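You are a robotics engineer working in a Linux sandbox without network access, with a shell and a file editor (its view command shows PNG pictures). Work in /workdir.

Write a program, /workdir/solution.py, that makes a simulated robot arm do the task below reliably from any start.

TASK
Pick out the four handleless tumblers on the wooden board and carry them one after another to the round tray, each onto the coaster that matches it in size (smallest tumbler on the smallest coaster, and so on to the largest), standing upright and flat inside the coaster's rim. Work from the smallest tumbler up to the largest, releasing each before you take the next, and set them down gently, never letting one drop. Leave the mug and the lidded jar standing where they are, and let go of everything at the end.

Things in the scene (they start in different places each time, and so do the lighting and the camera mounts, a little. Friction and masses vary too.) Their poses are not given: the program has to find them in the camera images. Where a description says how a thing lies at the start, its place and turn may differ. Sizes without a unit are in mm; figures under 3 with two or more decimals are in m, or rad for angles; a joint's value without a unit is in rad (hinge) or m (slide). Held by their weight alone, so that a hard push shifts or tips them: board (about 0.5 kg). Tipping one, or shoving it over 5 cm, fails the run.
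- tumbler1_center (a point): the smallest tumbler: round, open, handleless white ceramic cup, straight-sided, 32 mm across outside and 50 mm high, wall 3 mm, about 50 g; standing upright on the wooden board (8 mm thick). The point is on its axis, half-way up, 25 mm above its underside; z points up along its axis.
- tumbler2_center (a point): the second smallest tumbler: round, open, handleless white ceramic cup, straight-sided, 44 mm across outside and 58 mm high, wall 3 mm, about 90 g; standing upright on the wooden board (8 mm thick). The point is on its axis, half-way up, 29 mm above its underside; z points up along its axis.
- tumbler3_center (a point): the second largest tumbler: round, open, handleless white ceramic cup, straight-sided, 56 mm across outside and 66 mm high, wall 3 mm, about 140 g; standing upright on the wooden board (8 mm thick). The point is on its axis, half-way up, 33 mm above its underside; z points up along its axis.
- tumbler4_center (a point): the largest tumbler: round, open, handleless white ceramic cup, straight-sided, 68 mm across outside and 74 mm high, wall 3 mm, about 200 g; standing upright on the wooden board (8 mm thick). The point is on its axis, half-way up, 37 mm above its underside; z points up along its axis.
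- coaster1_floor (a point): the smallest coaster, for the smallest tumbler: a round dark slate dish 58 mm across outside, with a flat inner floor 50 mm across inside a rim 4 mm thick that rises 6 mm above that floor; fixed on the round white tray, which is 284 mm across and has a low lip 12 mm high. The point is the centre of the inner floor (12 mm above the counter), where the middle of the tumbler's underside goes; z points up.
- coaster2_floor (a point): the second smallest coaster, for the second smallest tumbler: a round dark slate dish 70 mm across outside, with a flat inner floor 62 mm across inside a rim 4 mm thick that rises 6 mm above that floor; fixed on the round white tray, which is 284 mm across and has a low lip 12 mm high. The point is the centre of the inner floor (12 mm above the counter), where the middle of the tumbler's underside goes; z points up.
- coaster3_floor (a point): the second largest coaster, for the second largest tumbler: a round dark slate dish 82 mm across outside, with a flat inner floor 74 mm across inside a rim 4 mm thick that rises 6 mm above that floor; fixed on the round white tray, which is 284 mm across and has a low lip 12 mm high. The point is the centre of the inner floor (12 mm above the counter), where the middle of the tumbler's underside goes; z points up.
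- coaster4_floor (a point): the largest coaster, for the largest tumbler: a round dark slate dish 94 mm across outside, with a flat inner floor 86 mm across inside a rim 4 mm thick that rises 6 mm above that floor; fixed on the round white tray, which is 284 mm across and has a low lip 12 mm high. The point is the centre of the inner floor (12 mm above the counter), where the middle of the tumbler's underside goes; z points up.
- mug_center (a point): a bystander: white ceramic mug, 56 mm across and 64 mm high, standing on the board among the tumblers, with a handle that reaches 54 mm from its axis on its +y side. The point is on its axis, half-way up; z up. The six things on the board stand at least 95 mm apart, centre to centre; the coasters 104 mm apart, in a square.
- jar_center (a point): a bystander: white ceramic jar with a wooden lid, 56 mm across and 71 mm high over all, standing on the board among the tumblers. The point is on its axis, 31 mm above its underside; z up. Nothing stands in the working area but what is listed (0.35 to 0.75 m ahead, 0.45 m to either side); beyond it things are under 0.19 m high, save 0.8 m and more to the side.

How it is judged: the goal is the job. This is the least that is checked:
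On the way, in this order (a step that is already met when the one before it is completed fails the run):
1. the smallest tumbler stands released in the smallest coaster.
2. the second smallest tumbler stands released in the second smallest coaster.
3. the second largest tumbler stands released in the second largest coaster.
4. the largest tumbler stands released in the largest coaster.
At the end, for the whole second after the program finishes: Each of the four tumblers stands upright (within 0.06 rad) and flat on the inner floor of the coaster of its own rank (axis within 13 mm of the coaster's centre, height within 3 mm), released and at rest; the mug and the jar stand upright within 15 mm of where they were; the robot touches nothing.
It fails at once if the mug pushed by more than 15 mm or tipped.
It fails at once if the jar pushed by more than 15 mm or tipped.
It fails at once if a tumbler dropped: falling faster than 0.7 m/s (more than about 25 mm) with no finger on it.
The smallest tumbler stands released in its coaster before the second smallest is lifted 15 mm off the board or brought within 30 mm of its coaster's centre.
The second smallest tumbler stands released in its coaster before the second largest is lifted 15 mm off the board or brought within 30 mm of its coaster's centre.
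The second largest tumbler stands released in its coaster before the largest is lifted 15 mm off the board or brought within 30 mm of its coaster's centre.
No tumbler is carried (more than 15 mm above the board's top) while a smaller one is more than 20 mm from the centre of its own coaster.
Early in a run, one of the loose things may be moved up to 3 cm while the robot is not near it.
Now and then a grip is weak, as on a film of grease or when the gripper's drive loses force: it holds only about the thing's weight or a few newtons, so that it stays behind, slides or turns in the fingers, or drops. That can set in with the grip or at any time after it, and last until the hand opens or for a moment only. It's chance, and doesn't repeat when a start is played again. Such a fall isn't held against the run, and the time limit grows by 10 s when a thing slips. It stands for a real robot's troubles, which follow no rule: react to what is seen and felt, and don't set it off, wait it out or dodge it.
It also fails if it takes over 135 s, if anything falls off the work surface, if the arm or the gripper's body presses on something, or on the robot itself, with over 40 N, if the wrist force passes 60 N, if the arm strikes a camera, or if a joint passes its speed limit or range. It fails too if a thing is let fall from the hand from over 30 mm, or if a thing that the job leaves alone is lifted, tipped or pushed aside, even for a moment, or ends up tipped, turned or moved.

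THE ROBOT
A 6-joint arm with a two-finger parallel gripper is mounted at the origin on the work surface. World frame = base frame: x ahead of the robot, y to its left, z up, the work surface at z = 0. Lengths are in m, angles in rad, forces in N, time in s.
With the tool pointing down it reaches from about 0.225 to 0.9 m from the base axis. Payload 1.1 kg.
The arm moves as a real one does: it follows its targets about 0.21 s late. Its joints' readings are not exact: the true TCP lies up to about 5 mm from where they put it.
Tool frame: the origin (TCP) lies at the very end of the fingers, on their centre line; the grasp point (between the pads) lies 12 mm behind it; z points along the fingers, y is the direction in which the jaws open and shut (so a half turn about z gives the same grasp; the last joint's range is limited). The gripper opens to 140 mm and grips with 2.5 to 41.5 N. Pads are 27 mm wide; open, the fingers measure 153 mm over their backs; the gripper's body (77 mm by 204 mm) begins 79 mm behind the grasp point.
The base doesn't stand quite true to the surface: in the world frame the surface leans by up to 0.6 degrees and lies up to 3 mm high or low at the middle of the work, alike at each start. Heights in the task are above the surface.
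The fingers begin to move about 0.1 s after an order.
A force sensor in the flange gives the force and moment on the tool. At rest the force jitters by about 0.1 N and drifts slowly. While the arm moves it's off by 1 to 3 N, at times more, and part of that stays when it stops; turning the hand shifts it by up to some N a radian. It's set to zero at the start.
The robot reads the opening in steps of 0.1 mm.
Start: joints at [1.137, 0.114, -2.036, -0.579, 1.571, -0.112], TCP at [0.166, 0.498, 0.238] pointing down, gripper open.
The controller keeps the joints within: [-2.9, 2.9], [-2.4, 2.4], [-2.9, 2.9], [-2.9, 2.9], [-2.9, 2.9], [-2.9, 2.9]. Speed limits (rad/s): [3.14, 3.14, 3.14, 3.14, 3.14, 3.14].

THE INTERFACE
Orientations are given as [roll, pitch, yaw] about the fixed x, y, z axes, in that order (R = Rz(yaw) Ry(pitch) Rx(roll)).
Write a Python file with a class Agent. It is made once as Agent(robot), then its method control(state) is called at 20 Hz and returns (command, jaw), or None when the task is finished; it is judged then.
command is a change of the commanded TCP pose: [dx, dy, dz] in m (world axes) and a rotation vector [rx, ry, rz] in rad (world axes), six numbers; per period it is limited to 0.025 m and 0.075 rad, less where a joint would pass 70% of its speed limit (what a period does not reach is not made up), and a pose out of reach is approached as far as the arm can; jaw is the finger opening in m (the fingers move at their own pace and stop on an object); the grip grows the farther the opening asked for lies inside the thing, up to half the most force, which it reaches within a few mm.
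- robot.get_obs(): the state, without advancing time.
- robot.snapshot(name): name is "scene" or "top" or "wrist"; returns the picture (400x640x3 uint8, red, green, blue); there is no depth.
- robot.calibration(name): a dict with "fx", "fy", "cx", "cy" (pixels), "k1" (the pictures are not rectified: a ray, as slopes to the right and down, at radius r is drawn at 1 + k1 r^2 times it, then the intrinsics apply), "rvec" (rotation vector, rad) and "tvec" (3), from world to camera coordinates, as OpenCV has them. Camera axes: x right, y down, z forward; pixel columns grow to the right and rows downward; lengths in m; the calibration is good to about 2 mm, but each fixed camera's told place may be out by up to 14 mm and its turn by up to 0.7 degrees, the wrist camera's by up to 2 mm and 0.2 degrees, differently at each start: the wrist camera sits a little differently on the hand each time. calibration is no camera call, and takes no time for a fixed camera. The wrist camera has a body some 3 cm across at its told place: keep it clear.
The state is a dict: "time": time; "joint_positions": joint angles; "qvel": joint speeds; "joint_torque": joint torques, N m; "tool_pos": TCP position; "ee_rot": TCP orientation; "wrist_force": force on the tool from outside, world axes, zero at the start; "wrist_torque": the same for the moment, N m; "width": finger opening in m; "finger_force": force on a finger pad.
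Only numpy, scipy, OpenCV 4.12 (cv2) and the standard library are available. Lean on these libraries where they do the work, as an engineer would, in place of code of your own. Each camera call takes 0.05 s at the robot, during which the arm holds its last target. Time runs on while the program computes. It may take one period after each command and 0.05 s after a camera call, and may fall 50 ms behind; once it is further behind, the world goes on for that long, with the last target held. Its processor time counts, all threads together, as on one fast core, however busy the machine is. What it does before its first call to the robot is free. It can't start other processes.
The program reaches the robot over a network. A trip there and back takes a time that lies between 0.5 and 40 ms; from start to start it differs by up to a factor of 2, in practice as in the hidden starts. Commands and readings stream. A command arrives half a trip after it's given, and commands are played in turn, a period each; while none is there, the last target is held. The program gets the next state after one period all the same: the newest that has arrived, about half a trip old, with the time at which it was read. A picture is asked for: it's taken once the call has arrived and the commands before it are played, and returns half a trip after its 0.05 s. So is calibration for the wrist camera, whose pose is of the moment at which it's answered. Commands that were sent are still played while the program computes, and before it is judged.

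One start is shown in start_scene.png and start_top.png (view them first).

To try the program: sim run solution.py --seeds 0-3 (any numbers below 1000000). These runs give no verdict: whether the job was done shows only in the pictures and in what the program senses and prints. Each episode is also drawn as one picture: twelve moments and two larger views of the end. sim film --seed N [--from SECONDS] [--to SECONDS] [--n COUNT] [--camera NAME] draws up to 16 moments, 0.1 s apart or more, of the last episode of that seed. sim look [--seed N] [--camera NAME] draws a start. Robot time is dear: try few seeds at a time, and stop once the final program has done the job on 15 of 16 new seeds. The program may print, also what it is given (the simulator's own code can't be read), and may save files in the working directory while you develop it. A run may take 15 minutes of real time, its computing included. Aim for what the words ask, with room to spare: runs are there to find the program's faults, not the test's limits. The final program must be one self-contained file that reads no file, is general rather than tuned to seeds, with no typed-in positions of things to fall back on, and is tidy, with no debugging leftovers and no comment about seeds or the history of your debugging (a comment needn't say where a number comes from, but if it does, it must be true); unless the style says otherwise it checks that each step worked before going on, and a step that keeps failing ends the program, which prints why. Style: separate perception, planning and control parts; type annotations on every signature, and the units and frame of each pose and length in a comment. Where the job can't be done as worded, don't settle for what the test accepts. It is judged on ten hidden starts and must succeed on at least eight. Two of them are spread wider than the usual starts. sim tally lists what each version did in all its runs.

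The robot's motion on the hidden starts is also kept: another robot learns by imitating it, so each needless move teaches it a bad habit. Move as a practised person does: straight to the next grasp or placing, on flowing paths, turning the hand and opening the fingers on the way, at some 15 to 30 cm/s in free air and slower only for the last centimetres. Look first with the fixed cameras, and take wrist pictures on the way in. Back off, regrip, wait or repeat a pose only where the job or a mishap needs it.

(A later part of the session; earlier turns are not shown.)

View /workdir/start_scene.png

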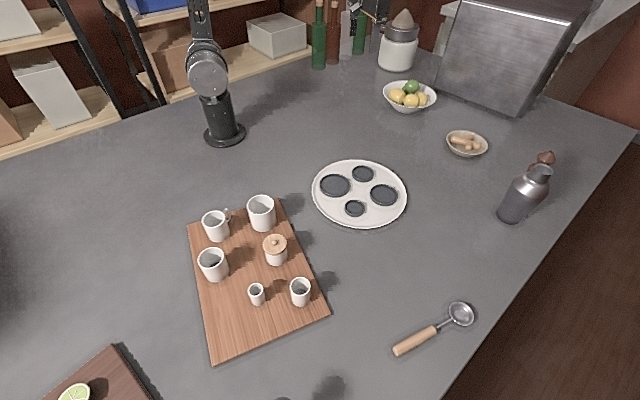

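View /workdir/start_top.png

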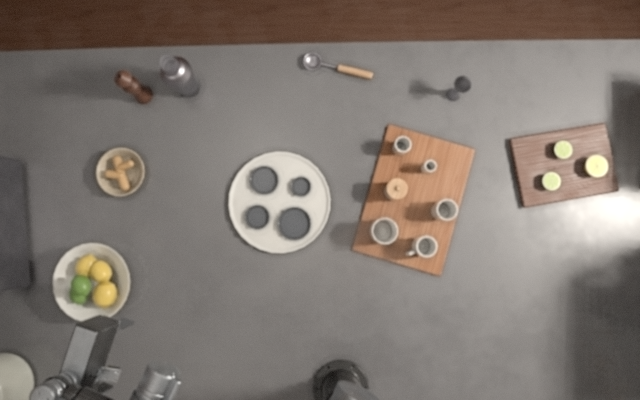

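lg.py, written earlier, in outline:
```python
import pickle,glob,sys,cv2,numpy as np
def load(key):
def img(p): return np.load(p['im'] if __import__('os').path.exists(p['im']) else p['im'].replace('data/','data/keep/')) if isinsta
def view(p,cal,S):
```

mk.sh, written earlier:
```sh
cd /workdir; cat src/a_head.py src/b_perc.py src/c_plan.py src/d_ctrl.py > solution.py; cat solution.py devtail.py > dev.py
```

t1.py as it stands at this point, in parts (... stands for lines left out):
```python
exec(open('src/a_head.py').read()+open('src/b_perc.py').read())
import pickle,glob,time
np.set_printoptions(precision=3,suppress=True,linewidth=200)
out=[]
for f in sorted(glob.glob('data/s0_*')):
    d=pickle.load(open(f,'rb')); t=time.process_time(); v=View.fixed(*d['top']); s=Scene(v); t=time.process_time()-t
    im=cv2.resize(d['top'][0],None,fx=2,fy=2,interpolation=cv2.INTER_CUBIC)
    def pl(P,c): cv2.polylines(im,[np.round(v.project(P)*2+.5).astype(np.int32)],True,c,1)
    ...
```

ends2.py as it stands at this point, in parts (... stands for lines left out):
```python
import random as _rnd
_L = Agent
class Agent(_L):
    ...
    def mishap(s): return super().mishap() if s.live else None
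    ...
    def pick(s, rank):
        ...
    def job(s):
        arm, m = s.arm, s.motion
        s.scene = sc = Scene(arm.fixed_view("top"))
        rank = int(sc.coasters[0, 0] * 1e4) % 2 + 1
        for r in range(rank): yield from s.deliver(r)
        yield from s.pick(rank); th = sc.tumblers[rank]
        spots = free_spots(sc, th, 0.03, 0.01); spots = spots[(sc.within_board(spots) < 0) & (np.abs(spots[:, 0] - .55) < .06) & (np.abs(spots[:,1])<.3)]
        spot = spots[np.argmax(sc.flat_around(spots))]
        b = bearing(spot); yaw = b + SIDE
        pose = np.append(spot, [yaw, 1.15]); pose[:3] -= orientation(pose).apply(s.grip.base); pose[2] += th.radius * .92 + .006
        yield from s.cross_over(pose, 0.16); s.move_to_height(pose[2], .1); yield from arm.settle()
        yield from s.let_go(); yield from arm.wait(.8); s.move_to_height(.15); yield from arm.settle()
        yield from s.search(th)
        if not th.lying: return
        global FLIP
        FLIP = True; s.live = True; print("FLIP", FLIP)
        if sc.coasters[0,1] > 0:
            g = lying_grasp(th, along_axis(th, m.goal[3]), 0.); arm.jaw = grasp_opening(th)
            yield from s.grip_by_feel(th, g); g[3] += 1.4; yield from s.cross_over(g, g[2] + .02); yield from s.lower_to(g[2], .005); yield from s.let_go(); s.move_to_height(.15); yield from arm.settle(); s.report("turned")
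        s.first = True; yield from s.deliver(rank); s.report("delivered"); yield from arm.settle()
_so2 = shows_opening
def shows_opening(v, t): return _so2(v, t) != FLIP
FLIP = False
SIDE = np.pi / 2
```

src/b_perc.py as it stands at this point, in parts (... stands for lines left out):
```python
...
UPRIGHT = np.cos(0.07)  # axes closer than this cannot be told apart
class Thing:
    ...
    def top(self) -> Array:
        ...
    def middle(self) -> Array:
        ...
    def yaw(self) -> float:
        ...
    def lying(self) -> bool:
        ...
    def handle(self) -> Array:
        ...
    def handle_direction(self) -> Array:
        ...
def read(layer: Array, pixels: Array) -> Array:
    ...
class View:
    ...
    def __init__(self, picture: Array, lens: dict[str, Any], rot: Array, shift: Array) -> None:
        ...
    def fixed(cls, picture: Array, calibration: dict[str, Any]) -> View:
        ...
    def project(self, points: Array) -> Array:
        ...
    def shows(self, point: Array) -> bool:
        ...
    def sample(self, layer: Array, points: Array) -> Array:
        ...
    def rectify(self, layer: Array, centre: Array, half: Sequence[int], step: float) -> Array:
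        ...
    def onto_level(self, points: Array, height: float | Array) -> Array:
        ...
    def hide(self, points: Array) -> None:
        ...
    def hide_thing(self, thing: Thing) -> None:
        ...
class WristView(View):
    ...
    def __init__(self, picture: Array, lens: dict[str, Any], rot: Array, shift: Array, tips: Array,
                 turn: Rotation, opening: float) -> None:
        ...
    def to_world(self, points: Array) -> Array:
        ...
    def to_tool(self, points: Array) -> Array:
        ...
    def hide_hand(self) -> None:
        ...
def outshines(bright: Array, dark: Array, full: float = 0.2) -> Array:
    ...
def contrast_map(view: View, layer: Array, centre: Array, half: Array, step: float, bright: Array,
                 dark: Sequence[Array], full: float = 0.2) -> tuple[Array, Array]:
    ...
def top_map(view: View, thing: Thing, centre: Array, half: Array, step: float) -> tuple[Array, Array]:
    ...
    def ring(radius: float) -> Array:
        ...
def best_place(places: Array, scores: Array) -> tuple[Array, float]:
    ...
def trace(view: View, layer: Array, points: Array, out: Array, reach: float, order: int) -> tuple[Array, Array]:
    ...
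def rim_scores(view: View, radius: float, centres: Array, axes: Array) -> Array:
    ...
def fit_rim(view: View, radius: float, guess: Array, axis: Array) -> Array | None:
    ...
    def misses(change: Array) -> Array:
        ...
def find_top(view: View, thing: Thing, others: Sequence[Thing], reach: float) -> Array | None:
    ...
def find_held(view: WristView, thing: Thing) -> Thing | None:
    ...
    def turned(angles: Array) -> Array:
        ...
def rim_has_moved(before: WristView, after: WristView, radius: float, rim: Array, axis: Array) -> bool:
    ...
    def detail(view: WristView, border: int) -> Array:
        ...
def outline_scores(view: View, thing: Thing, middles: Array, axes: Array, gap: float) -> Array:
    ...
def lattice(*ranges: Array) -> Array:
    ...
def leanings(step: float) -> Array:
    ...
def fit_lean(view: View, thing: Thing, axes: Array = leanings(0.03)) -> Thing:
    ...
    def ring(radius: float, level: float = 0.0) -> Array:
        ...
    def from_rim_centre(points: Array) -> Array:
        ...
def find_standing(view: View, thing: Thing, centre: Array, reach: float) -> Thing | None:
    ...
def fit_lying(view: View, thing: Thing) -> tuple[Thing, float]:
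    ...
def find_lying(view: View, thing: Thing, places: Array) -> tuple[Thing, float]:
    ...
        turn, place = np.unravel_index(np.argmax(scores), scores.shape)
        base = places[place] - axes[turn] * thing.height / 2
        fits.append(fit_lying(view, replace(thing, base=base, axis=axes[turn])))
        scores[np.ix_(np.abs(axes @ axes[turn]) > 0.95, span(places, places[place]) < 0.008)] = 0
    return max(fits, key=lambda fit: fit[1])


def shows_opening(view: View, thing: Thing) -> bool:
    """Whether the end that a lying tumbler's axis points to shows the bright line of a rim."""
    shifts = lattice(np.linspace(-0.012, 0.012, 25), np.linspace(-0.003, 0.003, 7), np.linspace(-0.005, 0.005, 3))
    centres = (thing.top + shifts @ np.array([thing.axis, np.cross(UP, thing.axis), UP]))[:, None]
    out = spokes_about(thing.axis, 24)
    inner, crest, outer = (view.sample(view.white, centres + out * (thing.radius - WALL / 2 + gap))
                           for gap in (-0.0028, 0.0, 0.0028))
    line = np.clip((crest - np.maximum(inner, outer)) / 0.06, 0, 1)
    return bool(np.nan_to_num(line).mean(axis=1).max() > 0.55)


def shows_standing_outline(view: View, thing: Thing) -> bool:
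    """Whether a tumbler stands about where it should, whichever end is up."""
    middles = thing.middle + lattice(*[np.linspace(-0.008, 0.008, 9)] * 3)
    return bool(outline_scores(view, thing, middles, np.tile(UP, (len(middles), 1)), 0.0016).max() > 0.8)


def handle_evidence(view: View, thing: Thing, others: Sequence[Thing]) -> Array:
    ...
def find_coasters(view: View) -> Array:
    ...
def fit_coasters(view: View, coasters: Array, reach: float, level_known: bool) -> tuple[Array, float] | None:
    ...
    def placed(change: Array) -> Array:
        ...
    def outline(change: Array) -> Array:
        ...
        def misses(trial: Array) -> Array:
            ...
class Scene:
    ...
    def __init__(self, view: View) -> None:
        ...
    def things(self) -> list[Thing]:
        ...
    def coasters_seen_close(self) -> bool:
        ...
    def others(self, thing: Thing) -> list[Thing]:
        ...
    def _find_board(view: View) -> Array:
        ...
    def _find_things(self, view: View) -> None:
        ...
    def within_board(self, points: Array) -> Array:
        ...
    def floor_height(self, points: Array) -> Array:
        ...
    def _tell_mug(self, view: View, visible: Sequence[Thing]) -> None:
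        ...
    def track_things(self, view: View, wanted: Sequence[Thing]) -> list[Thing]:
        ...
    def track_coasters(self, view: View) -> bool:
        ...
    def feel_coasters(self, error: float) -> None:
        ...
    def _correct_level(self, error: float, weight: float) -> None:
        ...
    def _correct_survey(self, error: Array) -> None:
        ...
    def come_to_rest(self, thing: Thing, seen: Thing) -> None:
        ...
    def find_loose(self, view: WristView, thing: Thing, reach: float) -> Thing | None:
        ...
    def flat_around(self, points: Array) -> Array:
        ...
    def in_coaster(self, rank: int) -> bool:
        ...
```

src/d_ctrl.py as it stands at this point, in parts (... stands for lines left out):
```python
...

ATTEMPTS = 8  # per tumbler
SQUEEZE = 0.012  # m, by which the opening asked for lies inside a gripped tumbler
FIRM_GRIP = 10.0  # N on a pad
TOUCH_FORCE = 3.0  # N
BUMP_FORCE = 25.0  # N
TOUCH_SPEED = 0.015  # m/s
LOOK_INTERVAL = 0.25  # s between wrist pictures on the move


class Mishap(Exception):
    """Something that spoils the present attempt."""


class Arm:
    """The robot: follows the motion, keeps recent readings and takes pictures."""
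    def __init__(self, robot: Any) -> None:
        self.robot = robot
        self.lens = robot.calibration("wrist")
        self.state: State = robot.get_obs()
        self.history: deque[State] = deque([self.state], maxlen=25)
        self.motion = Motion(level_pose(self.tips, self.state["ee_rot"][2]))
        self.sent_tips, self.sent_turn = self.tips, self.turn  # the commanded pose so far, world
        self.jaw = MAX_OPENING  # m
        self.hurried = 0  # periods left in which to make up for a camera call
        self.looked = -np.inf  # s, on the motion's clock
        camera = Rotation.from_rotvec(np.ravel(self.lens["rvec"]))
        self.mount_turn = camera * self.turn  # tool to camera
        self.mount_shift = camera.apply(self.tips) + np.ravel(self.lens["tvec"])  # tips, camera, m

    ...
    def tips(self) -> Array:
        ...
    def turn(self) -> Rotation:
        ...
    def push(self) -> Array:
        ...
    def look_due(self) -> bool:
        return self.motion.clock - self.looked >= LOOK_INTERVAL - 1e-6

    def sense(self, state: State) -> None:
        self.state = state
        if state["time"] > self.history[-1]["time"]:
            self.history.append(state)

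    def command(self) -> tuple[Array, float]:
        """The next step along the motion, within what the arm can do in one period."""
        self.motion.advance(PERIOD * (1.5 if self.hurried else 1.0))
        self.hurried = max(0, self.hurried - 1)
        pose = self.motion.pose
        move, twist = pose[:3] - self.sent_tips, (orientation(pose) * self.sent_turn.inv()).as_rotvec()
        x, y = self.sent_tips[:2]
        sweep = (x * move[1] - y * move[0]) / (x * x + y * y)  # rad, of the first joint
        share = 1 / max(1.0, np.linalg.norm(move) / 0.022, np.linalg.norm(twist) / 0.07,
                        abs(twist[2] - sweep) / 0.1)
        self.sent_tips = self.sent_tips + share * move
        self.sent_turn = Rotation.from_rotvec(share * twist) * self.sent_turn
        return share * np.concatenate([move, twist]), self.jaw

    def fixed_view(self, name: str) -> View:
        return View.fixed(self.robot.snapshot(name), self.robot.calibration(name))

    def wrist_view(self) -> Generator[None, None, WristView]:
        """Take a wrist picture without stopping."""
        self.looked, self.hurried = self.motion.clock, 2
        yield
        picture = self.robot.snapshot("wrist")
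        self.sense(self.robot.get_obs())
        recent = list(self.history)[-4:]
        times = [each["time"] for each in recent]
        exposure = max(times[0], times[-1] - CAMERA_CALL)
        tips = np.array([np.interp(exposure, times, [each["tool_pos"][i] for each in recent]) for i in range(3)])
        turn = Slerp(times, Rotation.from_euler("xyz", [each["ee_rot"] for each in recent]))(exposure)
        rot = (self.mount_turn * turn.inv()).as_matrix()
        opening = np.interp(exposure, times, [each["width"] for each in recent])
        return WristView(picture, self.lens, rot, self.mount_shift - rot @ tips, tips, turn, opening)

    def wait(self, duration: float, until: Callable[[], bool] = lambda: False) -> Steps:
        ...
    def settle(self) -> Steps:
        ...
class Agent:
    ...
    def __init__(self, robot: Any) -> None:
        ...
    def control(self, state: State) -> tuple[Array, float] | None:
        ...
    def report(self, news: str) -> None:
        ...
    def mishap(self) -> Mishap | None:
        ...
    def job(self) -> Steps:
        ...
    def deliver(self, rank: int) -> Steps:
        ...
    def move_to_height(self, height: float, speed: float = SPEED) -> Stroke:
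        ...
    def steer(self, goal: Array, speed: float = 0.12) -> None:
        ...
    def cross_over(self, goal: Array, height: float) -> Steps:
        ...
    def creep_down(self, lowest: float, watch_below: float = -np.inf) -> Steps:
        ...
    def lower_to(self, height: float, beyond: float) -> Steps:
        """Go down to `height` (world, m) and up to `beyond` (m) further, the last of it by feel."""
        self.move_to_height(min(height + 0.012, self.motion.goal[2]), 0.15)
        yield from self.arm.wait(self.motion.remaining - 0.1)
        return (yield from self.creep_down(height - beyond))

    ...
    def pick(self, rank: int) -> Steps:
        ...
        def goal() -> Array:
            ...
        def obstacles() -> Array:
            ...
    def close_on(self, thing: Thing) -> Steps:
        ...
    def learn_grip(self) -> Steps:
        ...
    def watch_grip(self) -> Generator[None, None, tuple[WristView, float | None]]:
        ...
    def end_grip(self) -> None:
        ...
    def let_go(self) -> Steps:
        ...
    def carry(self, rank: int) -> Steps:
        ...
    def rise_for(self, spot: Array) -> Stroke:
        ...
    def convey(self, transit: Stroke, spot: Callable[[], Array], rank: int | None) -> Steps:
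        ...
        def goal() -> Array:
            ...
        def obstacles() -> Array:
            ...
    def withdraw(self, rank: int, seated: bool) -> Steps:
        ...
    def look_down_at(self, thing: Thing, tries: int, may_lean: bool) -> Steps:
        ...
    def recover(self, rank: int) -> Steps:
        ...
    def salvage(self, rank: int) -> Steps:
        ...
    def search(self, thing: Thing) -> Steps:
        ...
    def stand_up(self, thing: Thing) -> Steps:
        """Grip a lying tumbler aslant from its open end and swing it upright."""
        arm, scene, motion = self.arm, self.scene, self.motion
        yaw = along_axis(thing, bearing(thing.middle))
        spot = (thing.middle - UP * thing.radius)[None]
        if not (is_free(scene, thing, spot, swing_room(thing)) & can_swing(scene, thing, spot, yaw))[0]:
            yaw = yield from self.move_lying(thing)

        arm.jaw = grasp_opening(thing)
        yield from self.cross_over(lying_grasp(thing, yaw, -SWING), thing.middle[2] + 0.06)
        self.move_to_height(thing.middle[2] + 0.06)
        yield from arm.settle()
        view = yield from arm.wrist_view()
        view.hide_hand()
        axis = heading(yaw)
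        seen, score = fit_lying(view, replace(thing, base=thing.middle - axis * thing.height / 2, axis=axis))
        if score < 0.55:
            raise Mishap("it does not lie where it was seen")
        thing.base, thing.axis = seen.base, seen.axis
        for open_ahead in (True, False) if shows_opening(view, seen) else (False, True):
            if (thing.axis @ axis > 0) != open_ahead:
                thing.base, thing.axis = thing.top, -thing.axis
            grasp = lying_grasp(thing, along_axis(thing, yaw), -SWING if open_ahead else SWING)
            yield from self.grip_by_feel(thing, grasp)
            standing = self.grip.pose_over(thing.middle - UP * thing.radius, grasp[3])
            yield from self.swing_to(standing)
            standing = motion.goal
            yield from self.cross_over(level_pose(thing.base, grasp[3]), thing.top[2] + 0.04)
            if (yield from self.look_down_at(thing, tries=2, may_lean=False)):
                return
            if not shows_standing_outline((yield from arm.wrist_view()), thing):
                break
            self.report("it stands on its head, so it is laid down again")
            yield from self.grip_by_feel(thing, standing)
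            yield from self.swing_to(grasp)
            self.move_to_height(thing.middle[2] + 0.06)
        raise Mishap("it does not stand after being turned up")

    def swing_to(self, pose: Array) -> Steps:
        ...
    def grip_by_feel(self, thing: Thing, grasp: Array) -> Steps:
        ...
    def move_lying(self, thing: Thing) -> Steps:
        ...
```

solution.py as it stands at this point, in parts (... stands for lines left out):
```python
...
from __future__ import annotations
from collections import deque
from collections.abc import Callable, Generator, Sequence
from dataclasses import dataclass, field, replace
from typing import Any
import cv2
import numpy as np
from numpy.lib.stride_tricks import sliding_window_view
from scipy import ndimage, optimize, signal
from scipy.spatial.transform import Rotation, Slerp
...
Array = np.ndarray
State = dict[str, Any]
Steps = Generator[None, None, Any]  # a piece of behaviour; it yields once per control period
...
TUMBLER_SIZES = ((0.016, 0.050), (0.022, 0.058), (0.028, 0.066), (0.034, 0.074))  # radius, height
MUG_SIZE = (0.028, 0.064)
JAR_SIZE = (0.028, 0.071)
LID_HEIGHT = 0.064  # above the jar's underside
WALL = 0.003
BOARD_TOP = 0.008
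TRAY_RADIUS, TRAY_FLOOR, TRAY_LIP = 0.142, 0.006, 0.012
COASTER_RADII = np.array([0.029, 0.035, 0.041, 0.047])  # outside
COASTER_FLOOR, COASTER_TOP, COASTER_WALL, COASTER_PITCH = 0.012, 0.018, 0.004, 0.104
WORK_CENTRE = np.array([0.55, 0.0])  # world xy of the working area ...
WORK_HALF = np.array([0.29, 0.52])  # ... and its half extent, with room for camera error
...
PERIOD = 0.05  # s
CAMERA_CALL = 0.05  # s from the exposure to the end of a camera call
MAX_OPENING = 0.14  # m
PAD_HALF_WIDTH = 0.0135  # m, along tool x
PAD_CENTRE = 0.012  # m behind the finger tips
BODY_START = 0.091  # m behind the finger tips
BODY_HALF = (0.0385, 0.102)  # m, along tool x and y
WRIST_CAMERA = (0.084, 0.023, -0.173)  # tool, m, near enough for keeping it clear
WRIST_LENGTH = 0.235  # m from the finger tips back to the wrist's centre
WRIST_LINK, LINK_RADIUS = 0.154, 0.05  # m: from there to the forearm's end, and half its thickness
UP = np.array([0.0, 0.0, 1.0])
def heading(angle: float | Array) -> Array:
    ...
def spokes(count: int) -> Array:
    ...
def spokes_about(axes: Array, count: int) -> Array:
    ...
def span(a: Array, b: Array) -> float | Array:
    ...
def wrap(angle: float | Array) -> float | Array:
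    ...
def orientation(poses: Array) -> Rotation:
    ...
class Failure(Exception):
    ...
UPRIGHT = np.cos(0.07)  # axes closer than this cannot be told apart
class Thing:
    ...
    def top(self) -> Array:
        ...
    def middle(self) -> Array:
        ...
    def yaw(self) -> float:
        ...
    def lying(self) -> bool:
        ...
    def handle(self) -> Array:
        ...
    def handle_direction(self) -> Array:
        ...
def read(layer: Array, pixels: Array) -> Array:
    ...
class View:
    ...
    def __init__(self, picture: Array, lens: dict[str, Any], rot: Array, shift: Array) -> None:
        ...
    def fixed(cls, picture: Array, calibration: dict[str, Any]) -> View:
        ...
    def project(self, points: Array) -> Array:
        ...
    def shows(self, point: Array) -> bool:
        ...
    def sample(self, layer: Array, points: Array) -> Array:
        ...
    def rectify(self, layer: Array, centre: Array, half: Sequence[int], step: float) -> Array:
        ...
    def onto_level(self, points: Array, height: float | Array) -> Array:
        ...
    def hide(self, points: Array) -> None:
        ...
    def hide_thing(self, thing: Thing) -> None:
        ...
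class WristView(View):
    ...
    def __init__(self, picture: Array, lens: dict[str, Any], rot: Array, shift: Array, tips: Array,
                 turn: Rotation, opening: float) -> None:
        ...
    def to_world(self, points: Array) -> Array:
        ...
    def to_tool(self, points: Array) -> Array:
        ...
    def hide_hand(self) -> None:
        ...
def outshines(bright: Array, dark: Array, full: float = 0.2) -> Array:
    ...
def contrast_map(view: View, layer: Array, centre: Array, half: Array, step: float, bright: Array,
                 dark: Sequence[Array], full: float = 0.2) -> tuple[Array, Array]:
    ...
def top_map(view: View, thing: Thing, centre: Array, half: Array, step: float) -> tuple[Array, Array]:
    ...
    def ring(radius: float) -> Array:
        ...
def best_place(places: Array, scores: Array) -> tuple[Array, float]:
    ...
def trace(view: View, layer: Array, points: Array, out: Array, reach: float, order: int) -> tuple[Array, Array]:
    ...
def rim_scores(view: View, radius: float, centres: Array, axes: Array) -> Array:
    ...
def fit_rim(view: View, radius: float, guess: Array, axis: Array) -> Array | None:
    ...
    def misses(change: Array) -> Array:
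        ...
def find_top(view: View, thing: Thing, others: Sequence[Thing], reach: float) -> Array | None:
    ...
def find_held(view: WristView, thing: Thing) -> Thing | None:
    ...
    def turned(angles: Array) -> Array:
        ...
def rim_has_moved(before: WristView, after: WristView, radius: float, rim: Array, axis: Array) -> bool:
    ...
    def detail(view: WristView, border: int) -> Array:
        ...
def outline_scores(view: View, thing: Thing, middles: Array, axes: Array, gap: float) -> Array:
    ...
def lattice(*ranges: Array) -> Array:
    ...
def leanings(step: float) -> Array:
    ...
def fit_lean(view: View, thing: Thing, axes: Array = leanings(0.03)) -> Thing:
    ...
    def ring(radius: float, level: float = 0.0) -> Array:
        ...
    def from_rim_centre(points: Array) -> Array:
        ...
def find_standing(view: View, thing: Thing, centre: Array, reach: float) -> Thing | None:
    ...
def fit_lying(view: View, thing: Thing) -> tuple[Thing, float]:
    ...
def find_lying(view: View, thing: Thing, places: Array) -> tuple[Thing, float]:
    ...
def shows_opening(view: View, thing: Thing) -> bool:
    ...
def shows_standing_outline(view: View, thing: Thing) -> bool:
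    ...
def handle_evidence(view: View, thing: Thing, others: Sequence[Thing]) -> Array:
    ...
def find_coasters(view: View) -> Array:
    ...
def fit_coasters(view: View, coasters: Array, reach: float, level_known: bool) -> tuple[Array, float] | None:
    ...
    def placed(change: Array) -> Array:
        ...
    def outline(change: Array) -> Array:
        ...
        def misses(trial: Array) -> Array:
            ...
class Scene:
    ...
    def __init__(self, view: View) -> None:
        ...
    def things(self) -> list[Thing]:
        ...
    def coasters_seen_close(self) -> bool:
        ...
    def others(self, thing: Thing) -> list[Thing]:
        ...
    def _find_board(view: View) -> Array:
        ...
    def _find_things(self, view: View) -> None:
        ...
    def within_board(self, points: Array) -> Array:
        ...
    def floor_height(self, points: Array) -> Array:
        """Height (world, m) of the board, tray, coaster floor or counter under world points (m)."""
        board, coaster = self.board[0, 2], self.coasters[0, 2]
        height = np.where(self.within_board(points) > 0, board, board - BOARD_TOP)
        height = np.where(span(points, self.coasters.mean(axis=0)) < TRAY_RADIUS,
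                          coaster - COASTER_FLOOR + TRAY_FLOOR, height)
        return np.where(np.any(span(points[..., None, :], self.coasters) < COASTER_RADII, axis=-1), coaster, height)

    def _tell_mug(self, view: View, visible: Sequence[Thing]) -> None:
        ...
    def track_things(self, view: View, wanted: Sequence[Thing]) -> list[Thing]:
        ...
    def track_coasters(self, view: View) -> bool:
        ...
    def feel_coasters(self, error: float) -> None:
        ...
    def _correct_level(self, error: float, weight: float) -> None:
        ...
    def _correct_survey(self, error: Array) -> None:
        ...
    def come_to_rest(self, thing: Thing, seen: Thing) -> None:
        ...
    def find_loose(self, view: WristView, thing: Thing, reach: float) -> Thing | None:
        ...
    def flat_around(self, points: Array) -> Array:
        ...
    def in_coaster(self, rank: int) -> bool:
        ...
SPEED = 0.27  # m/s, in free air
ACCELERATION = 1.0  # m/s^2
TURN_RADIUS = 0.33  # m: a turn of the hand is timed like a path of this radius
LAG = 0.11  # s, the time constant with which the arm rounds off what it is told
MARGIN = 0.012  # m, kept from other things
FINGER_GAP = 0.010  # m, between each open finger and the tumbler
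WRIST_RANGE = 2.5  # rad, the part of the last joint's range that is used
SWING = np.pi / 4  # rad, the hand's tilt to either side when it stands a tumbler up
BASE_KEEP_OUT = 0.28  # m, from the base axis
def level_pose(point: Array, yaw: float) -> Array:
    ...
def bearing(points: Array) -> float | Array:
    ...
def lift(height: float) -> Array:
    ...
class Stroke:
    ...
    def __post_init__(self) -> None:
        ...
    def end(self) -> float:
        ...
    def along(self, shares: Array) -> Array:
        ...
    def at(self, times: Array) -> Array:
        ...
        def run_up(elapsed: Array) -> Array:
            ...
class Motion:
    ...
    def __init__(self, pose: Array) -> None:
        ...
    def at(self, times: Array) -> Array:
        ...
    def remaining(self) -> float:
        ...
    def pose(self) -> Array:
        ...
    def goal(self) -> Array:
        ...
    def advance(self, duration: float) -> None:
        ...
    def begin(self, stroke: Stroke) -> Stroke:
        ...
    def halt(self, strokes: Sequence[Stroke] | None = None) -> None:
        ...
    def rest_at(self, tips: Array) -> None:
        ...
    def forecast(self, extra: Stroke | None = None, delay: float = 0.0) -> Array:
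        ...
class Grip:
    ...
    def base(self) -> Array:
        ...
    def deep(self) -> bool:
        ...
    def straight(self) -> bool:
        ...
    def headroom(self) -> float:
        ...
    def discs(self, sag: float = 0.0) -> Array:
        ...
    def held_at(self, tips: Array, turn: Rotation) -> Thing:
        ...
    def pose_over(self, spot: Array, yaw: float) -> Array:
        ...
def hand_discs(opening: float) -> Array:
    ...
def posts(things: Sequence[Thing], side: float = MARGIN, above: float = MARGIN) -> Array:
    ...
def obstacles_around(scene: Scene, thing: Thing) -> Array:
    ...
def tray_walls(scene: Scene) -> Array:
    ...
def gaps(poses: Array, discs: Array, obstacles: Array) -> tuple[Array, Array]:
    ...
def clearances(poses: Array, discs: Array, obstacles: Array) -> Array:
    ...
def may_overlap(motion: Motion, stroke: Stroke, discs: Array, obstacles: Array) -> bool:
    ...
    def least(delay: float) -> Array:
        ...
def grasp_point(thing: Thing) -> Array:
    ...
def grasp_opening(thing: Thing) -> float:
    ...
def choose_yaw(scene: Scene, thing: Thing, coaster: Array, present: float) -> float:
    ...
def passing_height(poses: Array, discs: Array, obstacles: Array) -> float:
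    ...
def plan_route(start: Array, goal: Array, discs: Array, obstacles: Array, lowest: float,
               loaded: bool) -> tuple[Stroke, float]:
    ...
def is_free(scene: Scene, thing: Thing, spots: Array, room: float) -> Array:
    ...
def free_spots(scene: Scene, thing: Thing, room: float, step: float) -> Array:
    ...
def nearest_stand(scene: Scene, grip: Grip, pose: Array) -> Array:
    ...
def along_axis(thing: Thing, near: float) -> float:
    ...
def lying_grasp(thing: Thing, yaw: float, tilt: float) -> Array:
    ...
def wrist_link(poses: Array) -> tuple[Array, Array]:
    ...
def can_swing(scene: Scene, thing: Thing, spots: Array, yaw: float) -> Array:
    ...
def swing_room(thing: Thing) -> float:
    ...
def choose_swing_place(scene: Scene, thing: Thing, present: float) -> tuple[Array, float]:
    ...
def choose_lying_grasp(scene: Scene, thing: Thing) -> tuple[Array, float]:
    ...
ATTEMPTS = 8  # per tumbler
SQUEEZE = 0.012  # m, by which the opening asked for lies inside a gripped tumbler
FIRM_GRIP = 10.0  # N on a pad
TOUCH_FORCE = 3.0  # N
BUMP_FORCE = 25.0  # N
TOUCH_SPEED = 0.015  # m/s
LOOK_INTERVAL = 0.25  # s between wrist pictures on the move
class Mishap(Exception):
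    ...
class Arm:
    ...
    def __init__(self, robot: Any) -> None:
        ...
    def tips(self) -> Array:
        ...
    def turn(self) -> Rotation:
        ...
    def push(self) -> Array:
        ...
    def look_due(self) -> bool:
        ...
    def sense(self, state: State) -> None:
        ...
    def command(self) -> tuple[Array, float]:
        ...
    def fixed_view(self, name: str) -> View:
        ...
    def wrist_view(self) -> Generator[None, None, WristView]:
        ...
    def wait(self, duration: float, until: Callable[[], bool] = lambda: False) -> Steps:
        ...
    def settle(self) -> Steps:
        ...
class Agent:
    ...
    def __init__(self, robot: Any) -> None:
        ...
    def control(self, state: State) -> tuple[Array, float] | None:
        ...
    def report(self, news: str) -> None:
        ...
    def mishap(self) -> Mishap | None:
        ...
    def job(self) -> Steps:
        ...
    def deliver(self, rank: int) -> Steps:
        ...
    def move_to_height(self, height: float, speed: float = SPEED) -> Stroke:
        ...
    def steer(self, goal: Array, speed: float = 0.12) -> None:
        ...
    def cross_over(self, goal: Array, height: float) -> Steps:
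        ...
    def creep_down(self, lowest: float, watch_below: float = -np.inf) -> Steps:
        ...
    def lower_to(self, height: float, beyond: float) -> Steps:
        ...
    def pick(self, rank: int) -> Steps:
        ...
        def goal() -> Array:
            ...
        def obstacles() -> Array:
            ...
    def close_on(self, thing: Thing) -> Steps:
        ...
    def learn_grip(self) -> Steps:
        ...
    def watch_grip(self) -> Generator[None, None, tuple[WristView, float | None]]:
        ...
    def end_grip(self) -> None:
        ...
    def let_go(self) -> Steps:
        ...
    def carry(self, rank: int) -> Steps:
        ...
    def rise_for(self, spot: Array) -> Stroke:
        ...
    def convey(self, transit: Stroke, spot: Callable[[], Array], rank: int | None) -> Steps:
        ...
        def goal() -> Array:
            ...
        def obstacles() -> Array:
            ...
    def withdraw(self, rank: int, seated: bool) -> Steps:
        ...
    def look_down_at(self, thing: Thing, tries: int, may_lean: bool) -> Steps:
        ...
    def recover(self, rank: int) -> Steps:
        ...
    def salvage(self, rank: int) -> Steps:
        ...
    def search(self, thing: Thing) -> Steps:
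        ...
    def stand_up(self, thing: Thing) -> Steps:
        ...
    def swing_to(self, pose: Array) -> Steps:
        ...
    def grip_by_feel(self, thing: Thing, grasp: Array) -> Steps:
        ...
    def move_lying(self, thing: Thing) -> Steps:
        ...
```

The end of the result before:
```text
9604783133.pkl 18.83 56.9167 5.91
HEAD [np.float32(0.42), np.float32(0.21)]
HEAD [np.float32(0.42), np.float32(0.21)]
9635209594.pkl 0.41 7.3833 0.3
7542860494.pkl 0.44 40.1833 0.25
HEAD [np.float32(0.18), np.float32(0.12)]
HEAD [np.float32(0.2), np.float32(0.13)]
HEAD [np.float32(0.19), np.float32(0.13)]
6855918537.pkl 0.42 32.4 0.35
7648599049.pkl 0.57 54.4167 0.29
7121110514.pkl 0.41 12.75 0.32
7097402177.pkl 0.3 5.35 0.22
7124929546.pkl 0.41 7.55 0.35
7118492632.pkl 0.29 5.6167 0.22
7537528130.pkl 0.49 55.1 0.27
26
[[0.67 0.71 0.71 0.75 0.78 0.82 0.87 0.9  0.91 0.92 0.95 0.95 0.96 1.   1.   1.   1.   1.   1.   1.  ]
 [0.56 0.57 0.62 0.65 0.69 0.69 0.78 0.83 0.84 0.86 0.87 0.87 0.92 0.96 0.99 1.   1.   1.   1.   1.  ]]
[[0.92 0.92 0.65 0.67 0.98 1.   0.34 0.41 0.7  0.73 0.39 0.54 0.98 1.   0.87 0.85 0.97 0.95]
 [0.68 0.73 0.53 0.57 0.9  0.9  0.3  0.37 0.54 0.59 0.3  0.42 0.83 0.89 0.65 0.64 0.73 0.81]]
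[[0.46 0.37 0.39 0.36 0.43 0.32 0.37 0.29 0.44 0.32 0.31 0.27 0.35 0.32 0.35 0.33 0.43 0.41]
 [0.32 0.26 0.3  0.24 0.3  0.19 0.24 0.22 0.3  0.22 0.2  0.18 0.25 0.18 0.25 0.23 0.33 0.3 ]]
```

```bash
cd /workdir && python3 - <<'E'
p='src/b_perc.py'; s=open(p).read()
a=s.index("def shows_opening"); b=s.index("def shows_standing_outline")
s=s[:a]+'''def shows_opening(view: View, thing: Thing) -> bool:
    """Whether the end that a tumbler's axis points to shows the bright line of a rim."""
    out = spokes_about(thing.axis, 24)
    shifts = lattice(np.linspace(-0.012, 0.012, 25), *[np.linspace(-0.0045, 0.0045, 7)] * 2)
    centres = (thing.top + shifts @ np.array([thing.axis, out[0], out[6]]))[:, None]
    inner, crest, outer = (view.sample(view.white, centres + out * (thing.radius - WALL / 2 + gap))
                           for gap in (-0.0028, 0.0, 0.0028))
    line = np.clip((crest - np.maximum(inner, outer)) / 0.12, 0, 1)
    return bool(np.nan_to_num(line).mean(axis=1).max() > 0.43)


'''+s[b:]
open(p,'w').write(s)

p='src/d_ctrl.py'; s=open(p).read()
s=s.replace("""        thing.base, thing.axis = seen.base, seen.axis
        for open_ahead""","""        slant_error = (seen.middle - thing.middle) @ axis  # m: lengthwise, the view from above is the better one
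        thing.base, thing.axis = seen.base - axis * slant_error, seen.axis
        for open_ahead""")
s=s.replace("""            if (yield from self.look_down_at(thing, tries=2, may_lean=False)):
                return
            if not shows_standing_outline((yield from arm.wrist_view()), thing):
""","""            found = yield from self.look_down_at(thing, tries=2, may_lean=False)
            view = yield from arm.wrist_view()
            if found and shows_opening(view, thing):
                return
            if not shows_standing_outline(view, thing):
""")
s=s.replace("""        self.sent_tips, self.sent_turn = self.tips, self.turn  # the commanded pose so far, world
""","""        self.sent_tips = np.tile(self.tips, (TRAIL, 1))  # the last commanded places, world, m
        self.sent_turns = Rotation.concatenate([self.turn] * TRAIL)  # ... and rotations, tool to world
""")
a=s.index("    def command(self)"); b=s.index("    def fixed_view")
s=s[:a]+'''    def command(self) -> tuple[Array, float]:
        """The next step along the motion, within what the arm can do in one period."""
        self.motion.advance(PERIOD * (1.5 if self.hurried else 1.0))
        self.hurried = max(0, self.hurried - 1)
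        self.note_lost_steps()
        pose, tips, turn = self.motion.pose, self.sent_tips[-1], self.sent_turns[-1]
        move, twist = pose[:3] - tips, (orientation(pose) * turn.inv()).as_rotvec()
        sweep = np.cross(tips, move)[2] / (tips[:2] @ tips[:2])  # rad, of the first joint
        share = 1 / max(1.0, np.linalg.norm(move) / 0.022, np.linalg.norm(twist) / 0.07,
                        abs(twist[2] - sweep) / 0.1)
        self.sent_tips = np.vstack([self.sent_tips[1:], tips + share * move])
        self.sent_turns = Rotation.concatenate([self.sent_turns[1:], Rotation.from_rotvec(share * twist) * turn])
        return share * np.concatenate([move, twist]), self.jaw

    def note_lost_steps(self) -> None:
        """The robot drops steps that it cannot make.  If it is further from the commanded trail
        than its lag explains, move the trail to it, so that the next steps make up for them."""
        travel = np.linalg.norm(np.diff(self.sent_tips, axis=0), axis=1).sum()  # m
        turning = (self.sent_turns[1:] * self.sent_turns[:-1].inv()).magnitude().sum()  # rad
        offset = min(self.tips - self.sent_tips, key=np.linalg.norm)
        if np.linalg.norm(offset) > 0.004 + 0.2 * travel + 0.02 * turning:
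            self.sent_tips = self.sent_tips + offset
        twist = min((self.turn * self.sent_turns.inv()).as_rotvec(), key=np.linalg.norm)
        if np.linalg.norm(twist) > 0.02 + 0.2 * (travel + turning):
            self.sent_turns = Rotation.from_rotvec(twist) * self.sent_turns

'''+s[b:]
s=s.replace("LOOK_INTERVAL = 0.25  # s between wrist pictures on the move\n","LOOK_INTERVAL = 0.25  # s between wrist pictures on the move\nTRAIL = 14  # periods of commands that are kept; the arm lags by fewer\n")
s=s.replace("self.move_to_height(min(height + 0.012, self.motion.goal[2]), 0.15)","self.move_to_height(min(height + 0.014, self.motion.goal[2]), 0.15)")
open(p,'w').write(s)
s=open('ends2.py').read()
s=s.replace("g[3] += 1.4","g[3] -= 1.2").replace("def shows_opening(v, t): return _so2(v, t) != FLIP","def shows_opening(v, t): return _so2(v, t) != (FLIP and t.lying)")
open('ends2.py','w').write(s)
E
grep -n "sent_t" src/*.py | wc -l; sh mk.sh; cat dev.py ends2.py > devends.py; rm -f data/r_*;  sim run devends.py --seeds 24,26
```

```text
11
seed 24: ran (72.66 s, 0.96 s of it while the program computed)
  peaks (forces smoothed over 0.04 s; joint_speed as a share of its limit): {'wrist_N': 12.56, 'joint_speed': 0.3}
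  printed:
    log /workdir/data/r_1799227951231453397.pkl
      7.68 s    creep felt=True err=-3.3 above lowest=10.1
      8.08 s    look True lean [0. 0.] off [ 2.6  1.7 -0. ]
      lying score 0.94
      lying score 0.94
     20.80 s    found [0.5027 0.0426 0.0199] [-0.1834  0.983   0.    ]
    FLIP True
     23.52 s    creep felt=False err=inf above lowest=0.9
     27.23 s    creep felt=True err=inf above lowest=5.4
     28.62 s  turned
     28.62 s  tumbler 2: test
      lying score 0.97
      lying score 0.98
     29.89 s    found [0.5029 0.045  0.0197] [0.8532 0.5217 0.    ]
     33.24 s    creep felt=False err=inf above lowest=0.9
     36.34 s    creep felt=True err=inf above lowest=7.7
     36.49 s    moved to [0.4909 0.0707 0.0197] [0.5   0.866 0.   ]
      opening False
     41.14 s    creep felt=False err=inf above lowest=0.9
     45.49 s    creep felt=True err=inf above lowest=9.7
     47.79 s    look True lean [0. 0.] off [-127.8 -184.2   -6.2]
      opening False
     47.89 s  it stands on its head, so it is laid down again
     51.19 s    creep felt=False err=inf above lowest=0.9
     55.54 s    creep felt=True err=inf above lowest=8.9
     60.39 s    creep felt=False err=inf above lowest=0.9
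     64.54 s    creep felt=True err=inf above lowest=11.7
     66.84 s    look True lean [0. 0.] off [-127.6 -183.9   -6.2]
      opening True
     70.01 s    creep felt=True err=4.1 above lowest=15.2
     71.06 s    look True lean [0. 0.] off [ 0.3 -0.7  0. ]
     71.06 s  delivered
seed 26: ran (62.88 s, 0.62 s of it while the program computed)
  peaks (forces smoothed over 0.04 s; joint_speed as a share of its limit): {'wrist_N': 10.6, 'joint_speed': 0.53}
  printed:
    log /workdir/data/r_1799227951239790213.pkl
      6.78 s    creep felt=True err=-0.5 above lowest=15.7
      7.17 s    look True lean [0. 0.] off [ 1.8 -0.5 -0. ]
      lying score 0.92
      lying score 0.92
     20.00 s    found [ 0.6009 -0.0077  0.0159] [-0.02    0.9998  0.    ]
    FLIP True
     20.00 s  tumbler 2: test
      lying score 0.97
      lying score 0.96
     21.34 s    found [ 0.6004 -0.0072  0.0159] [-0.06    0.9982  0.    ]
      opening True
     31.06 s    creep felt=False err=inf above lowest=0.9
     35.31 s    creep felt=True err=inf above lowest=10.5
     37.57 s    look True lean [0. 0.] off [ 97.2 281.9 -16.4]
      opening False
     37.67 s  it stands on its head, so it is laid down again
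     40.97 s    creep felt=False err=inf above lowest=0.9
     45.42 s    creep felt=True err=inf above lowest=8.0
     50.27 s    creep felt=False err=inf above lowest=0.7
     53.92 s    creep felt=True err=inf above lowest=20.2
     56.17 s    look True lean [0. 0.] off [ 98.4 291.4 -16.4]
      opening True
     60.42 s    creep felt=True err=-2.5 above lowest=8.7
     60.83 s    look True lean [0. 0.] off [ 1.6  0.1 -0. ]
     60.83 s  delivered
seed 24 drawn, picture: /workdir/pics/film_55_24.png
seed 26 drawn, picture: /workdir/pics/film_55_26.png
2 run
```

```bash
cd /workdir && python3 - <<'E'
p='src/b_perc.py'; s=open(p).read()
old=s[s.index("        board, coaster = self.board[0, 2]"):s.index("        return np.where(np.any(span(points[..., None, :], self.coasters)")]
new='''        board, coaster = self.board[0, 2], self.coasters[0, 2]
        to_board, to_tray = span(points, self.board.mean(axis=0)), span(points, self.coasters.mean(axis=0))
        counter = ((board - BOARD_TOP) * to_tray + (coaster - COASTER_FLOOR) * to_board) / (to_tray + to_board)
        height = np.where(self.within_board(points) > 0, board, counter)
        height = np.where(to_tray < TRAY_RADIUS, coaster - COASTER_FLOOR + TRAY_FLOOR, height)
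'''
s=s.replace(old,new); open(p,'w').write(s)
E
sh mk.sh; rm -f data/r_*; awk 'length>120' solution.py; sim run solution.py --seeds 30-33
```

```text
seed 30: ran (33.79 s, 0.27 s of it while the program computed)
  peaks (forces smoothed over 0.04 s; joint_speed as a share of its limit): {'wrist_N': 14.7, 'joint_speed': 0.22}
  printed:
      6.10 s  tumbler 1: the grip lost its force
      8.61 s  tumbler 1 stands in its coaster
     11.97 s  tumbler 2: the grip lost its force
     18.04 s  tumbler 2 stands in its coaster
     25.57 s  tumbler 3 stands in its coaster
     31.69 s  tumbler 4 stands in its coaster
seed 31: ran (28.99 s, 0.17 s of it while the program computed)
  peaks (forces smoothed over 0.04 s; joint_speed as a share of its limit): {'wrist_N': 14.85, 'joint_speed': 0.22}
  printed:
      8.69 s  tumbler 1 stands in its coaster
     15.51 s  tumbler 2 stands in its coaster
     21.27 s  tumbler 3 stands in its coaster
     26.89 s  tumbler 4 stands in its coaster
seed 32: ran (35.62 s, 0.19 s of it while the program computed)
  peaks (forces smoothed over 0.04 s; joint_speed as a share of its limit): {'wrist_N': 10.61, 'joint_speed': 0.27}
  printed:
     10.12 s  tumbler 1 stands in its coaster
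     18.01 s  tumbler 2 stands in its coaster
     25.83 s  tumbler 3 stands in its coaster
     33.52 s  tumbler 4 stands in its coaster
seed 33: ran (31.42 s, 0.27 s of it while the program computed)
  peaks (forces smoothed over 0.04 s; joint_speed as a share of its limit): {'wrist_N': 9.08, 'joint_speed': 0.23}
  printed:
      8.19 s  tumbler 1 stands in its coaster
     14.72 s  tumbler 2 stands in its coaster
     16.98 s  tumbler 3: the grip lost its force
     22.24 s  tumbler 3 stands in its coaster
     29.32 s  tumbler 4 stands in its coaster
seed 30 drawn, picture: /workdir/pics/film_59_30.png
seed 31 drawn, picture: /workdir/pics/film_59_31.png
seed 32 drawn, picture: /workdir/pics/film_59_32.png
seed 33 drawn, picture: /workdir/pics/film_59_33.png
4 run
```

```bash
cd /workdir && cat > ends_sheet.py <<'E'
import cv2,sys,glob,numpy as np,os
I=[]
for s in sys.argv[1:]:
    f=max(glob.glob(f'pics/film_*_{s}.png'),key=os.path.getmtime); im=cv2.imread(f)
    a=np.hstack([im[675:,:],np.vstack([im[:225,:300],im[450:675,900:]])]); cv2.putText(a,s,(120,40),0,1.2,(0,255,0),2); I.append(a)
cv2.imwrite('m.png',np.vstack(I))
E
python3 ends_sheet.py 30 31 32 33
```

View /workdir/m.png

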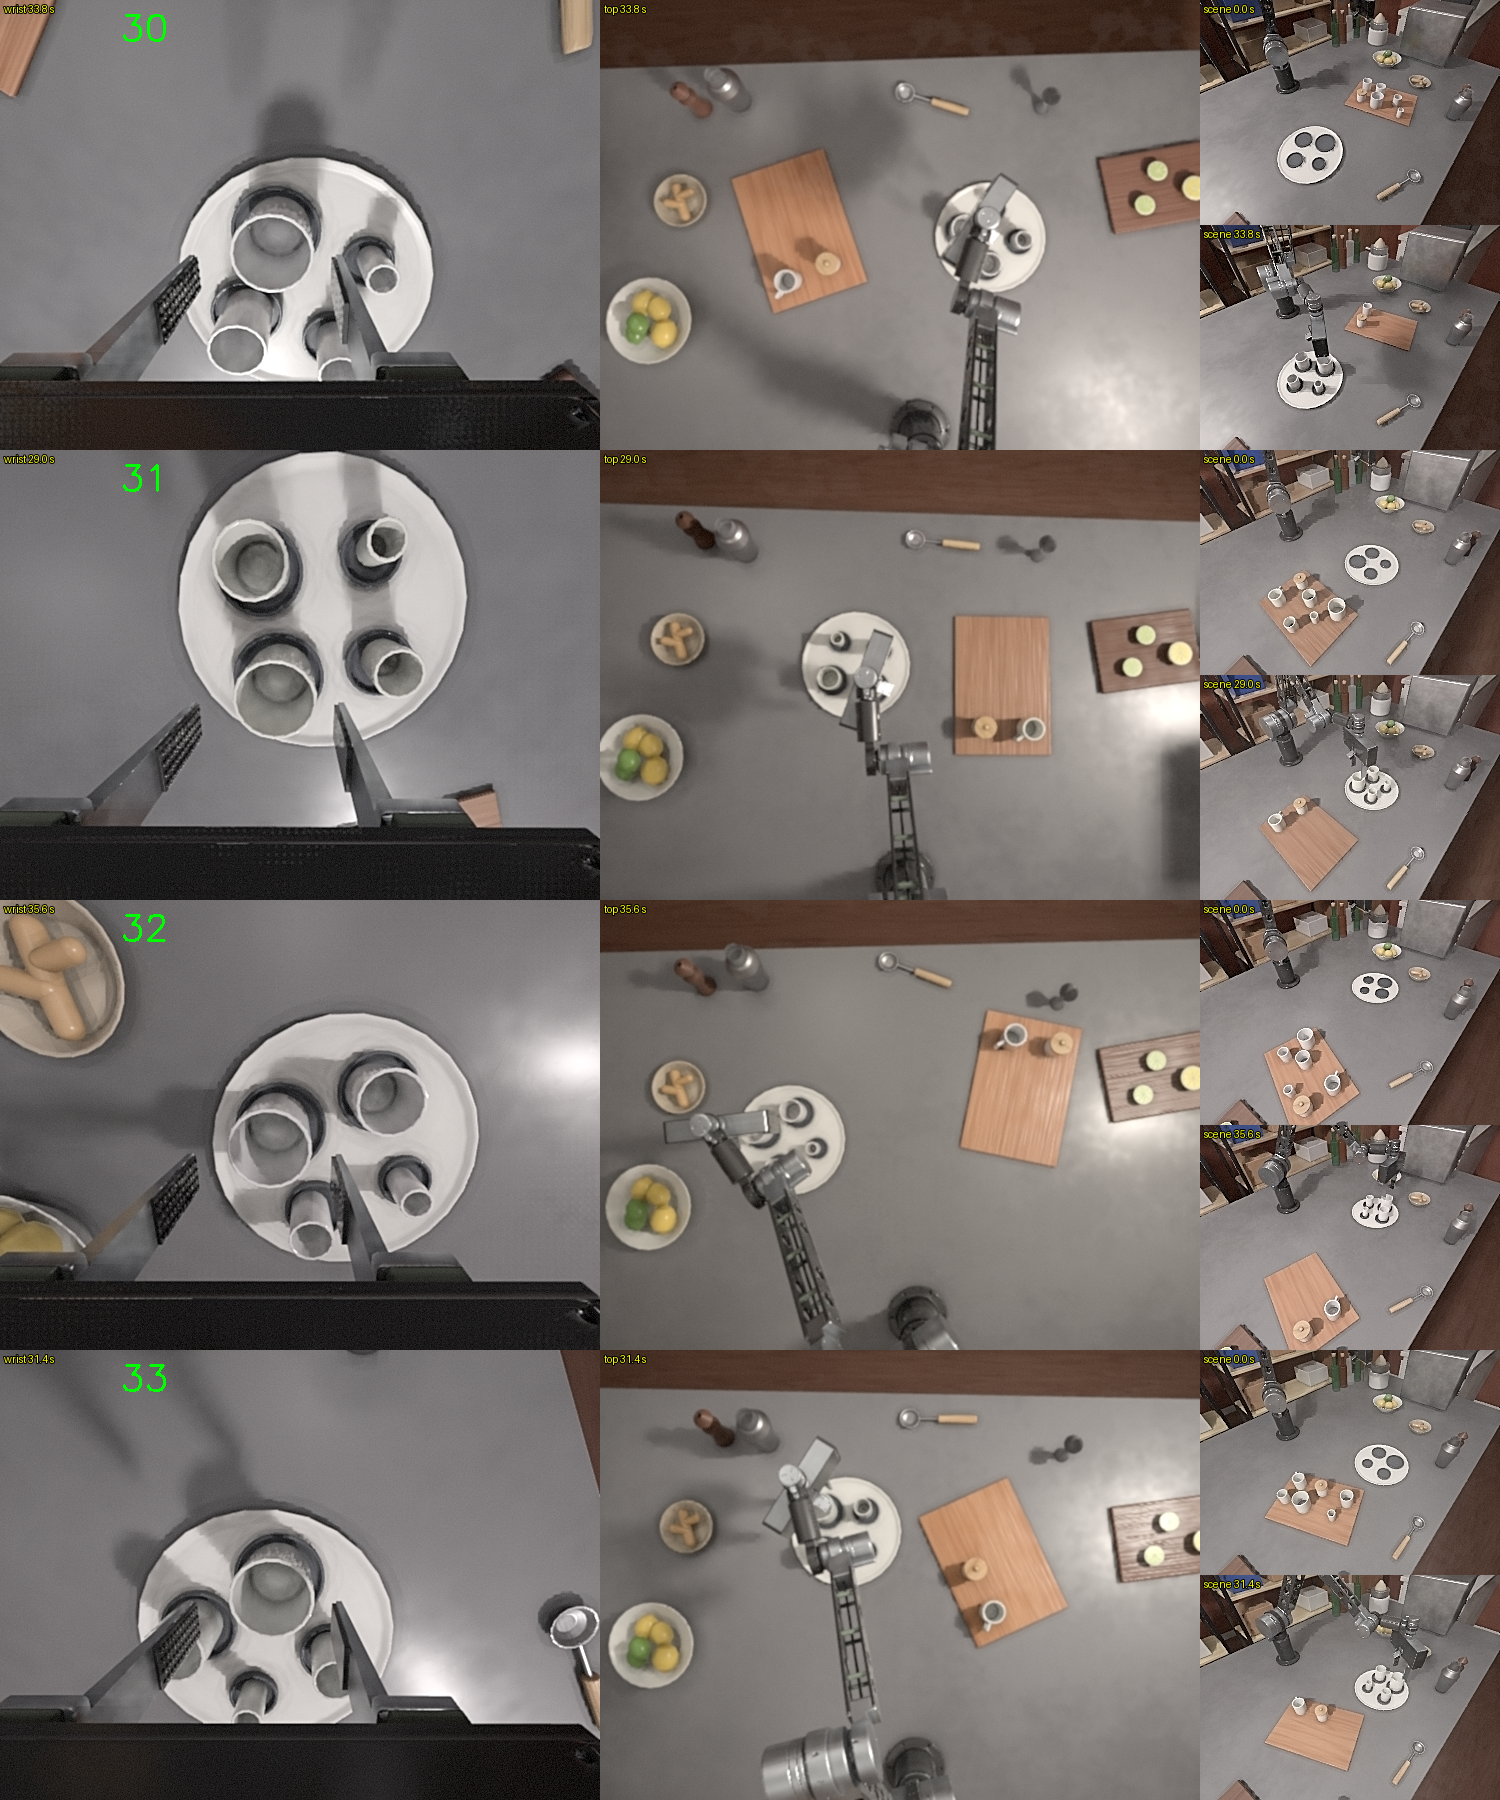

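```bash
cd /workdir && cat > t24.py <<'E'
from lg import *
D=[pickle.load(open(f,'rb')) for f in sorted(glob.glob('data/s0_*'))]
cal=dict(D[0]['top'][1]); cal['rvec']=np.mean([d['top'][1]['rvec'] for d in D],0); cal['tvec']=np.mean([d['top'][1]['tvec'] for d in D],0)
T=[];C=[];M=[]
for f in sorted(glob.glob('looks/*.png')):
    im=cv2.imread(f)[...,::-1].copy(); v=View.fixed(im,cal); s=Scene(v); T+=[t.base for t in s.tumblers]; C+=list(s.coasters); M.append(im)
T=np.array(T);C=np.array(C); print(T.min(0),T.max(0),C.min(0),C.max(0),np.linalg.norm(T[:,:2],axis=1).max())
im=np.mean(M,0).astype(np.uint8); im=cv2.resize(im,None,fx=2,fy=2)
for P,c in((T,(255,0,0)),(C,(0,0,255))):
    for q in v.project(P*[1,1,0]+UP*.12): cv2.circle(im,tuple((2*q).astype(int)),2,c,-1)
box=np.array([[.35,.45,.12],[.75,.45,.12],[.75,-.45,.12],[.35,-.45,.12]])
cv2.polylines(im,[(2*v.project(box)).astype(np.int32)],True,(0,255,0),1)
cv2.polylines(im,[(2*v.project(box+.1*np.array([[-1,1,0],[1,1,0],[1,-1,0],[-1,-1,0]]))).astype(np.int32)],True,(255,255,0),1)
sheet([im],1)
E
python3 t24.py
```

View /workdir/m.png

```text
[ 0.3103 -0.4187  0.008 ] [0.7272 0.3825 0.008 ] [ 0.3779 -0.3929  0.012 ] [0.7083 0.3849 0.012 ] 0.7343543041316271
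```

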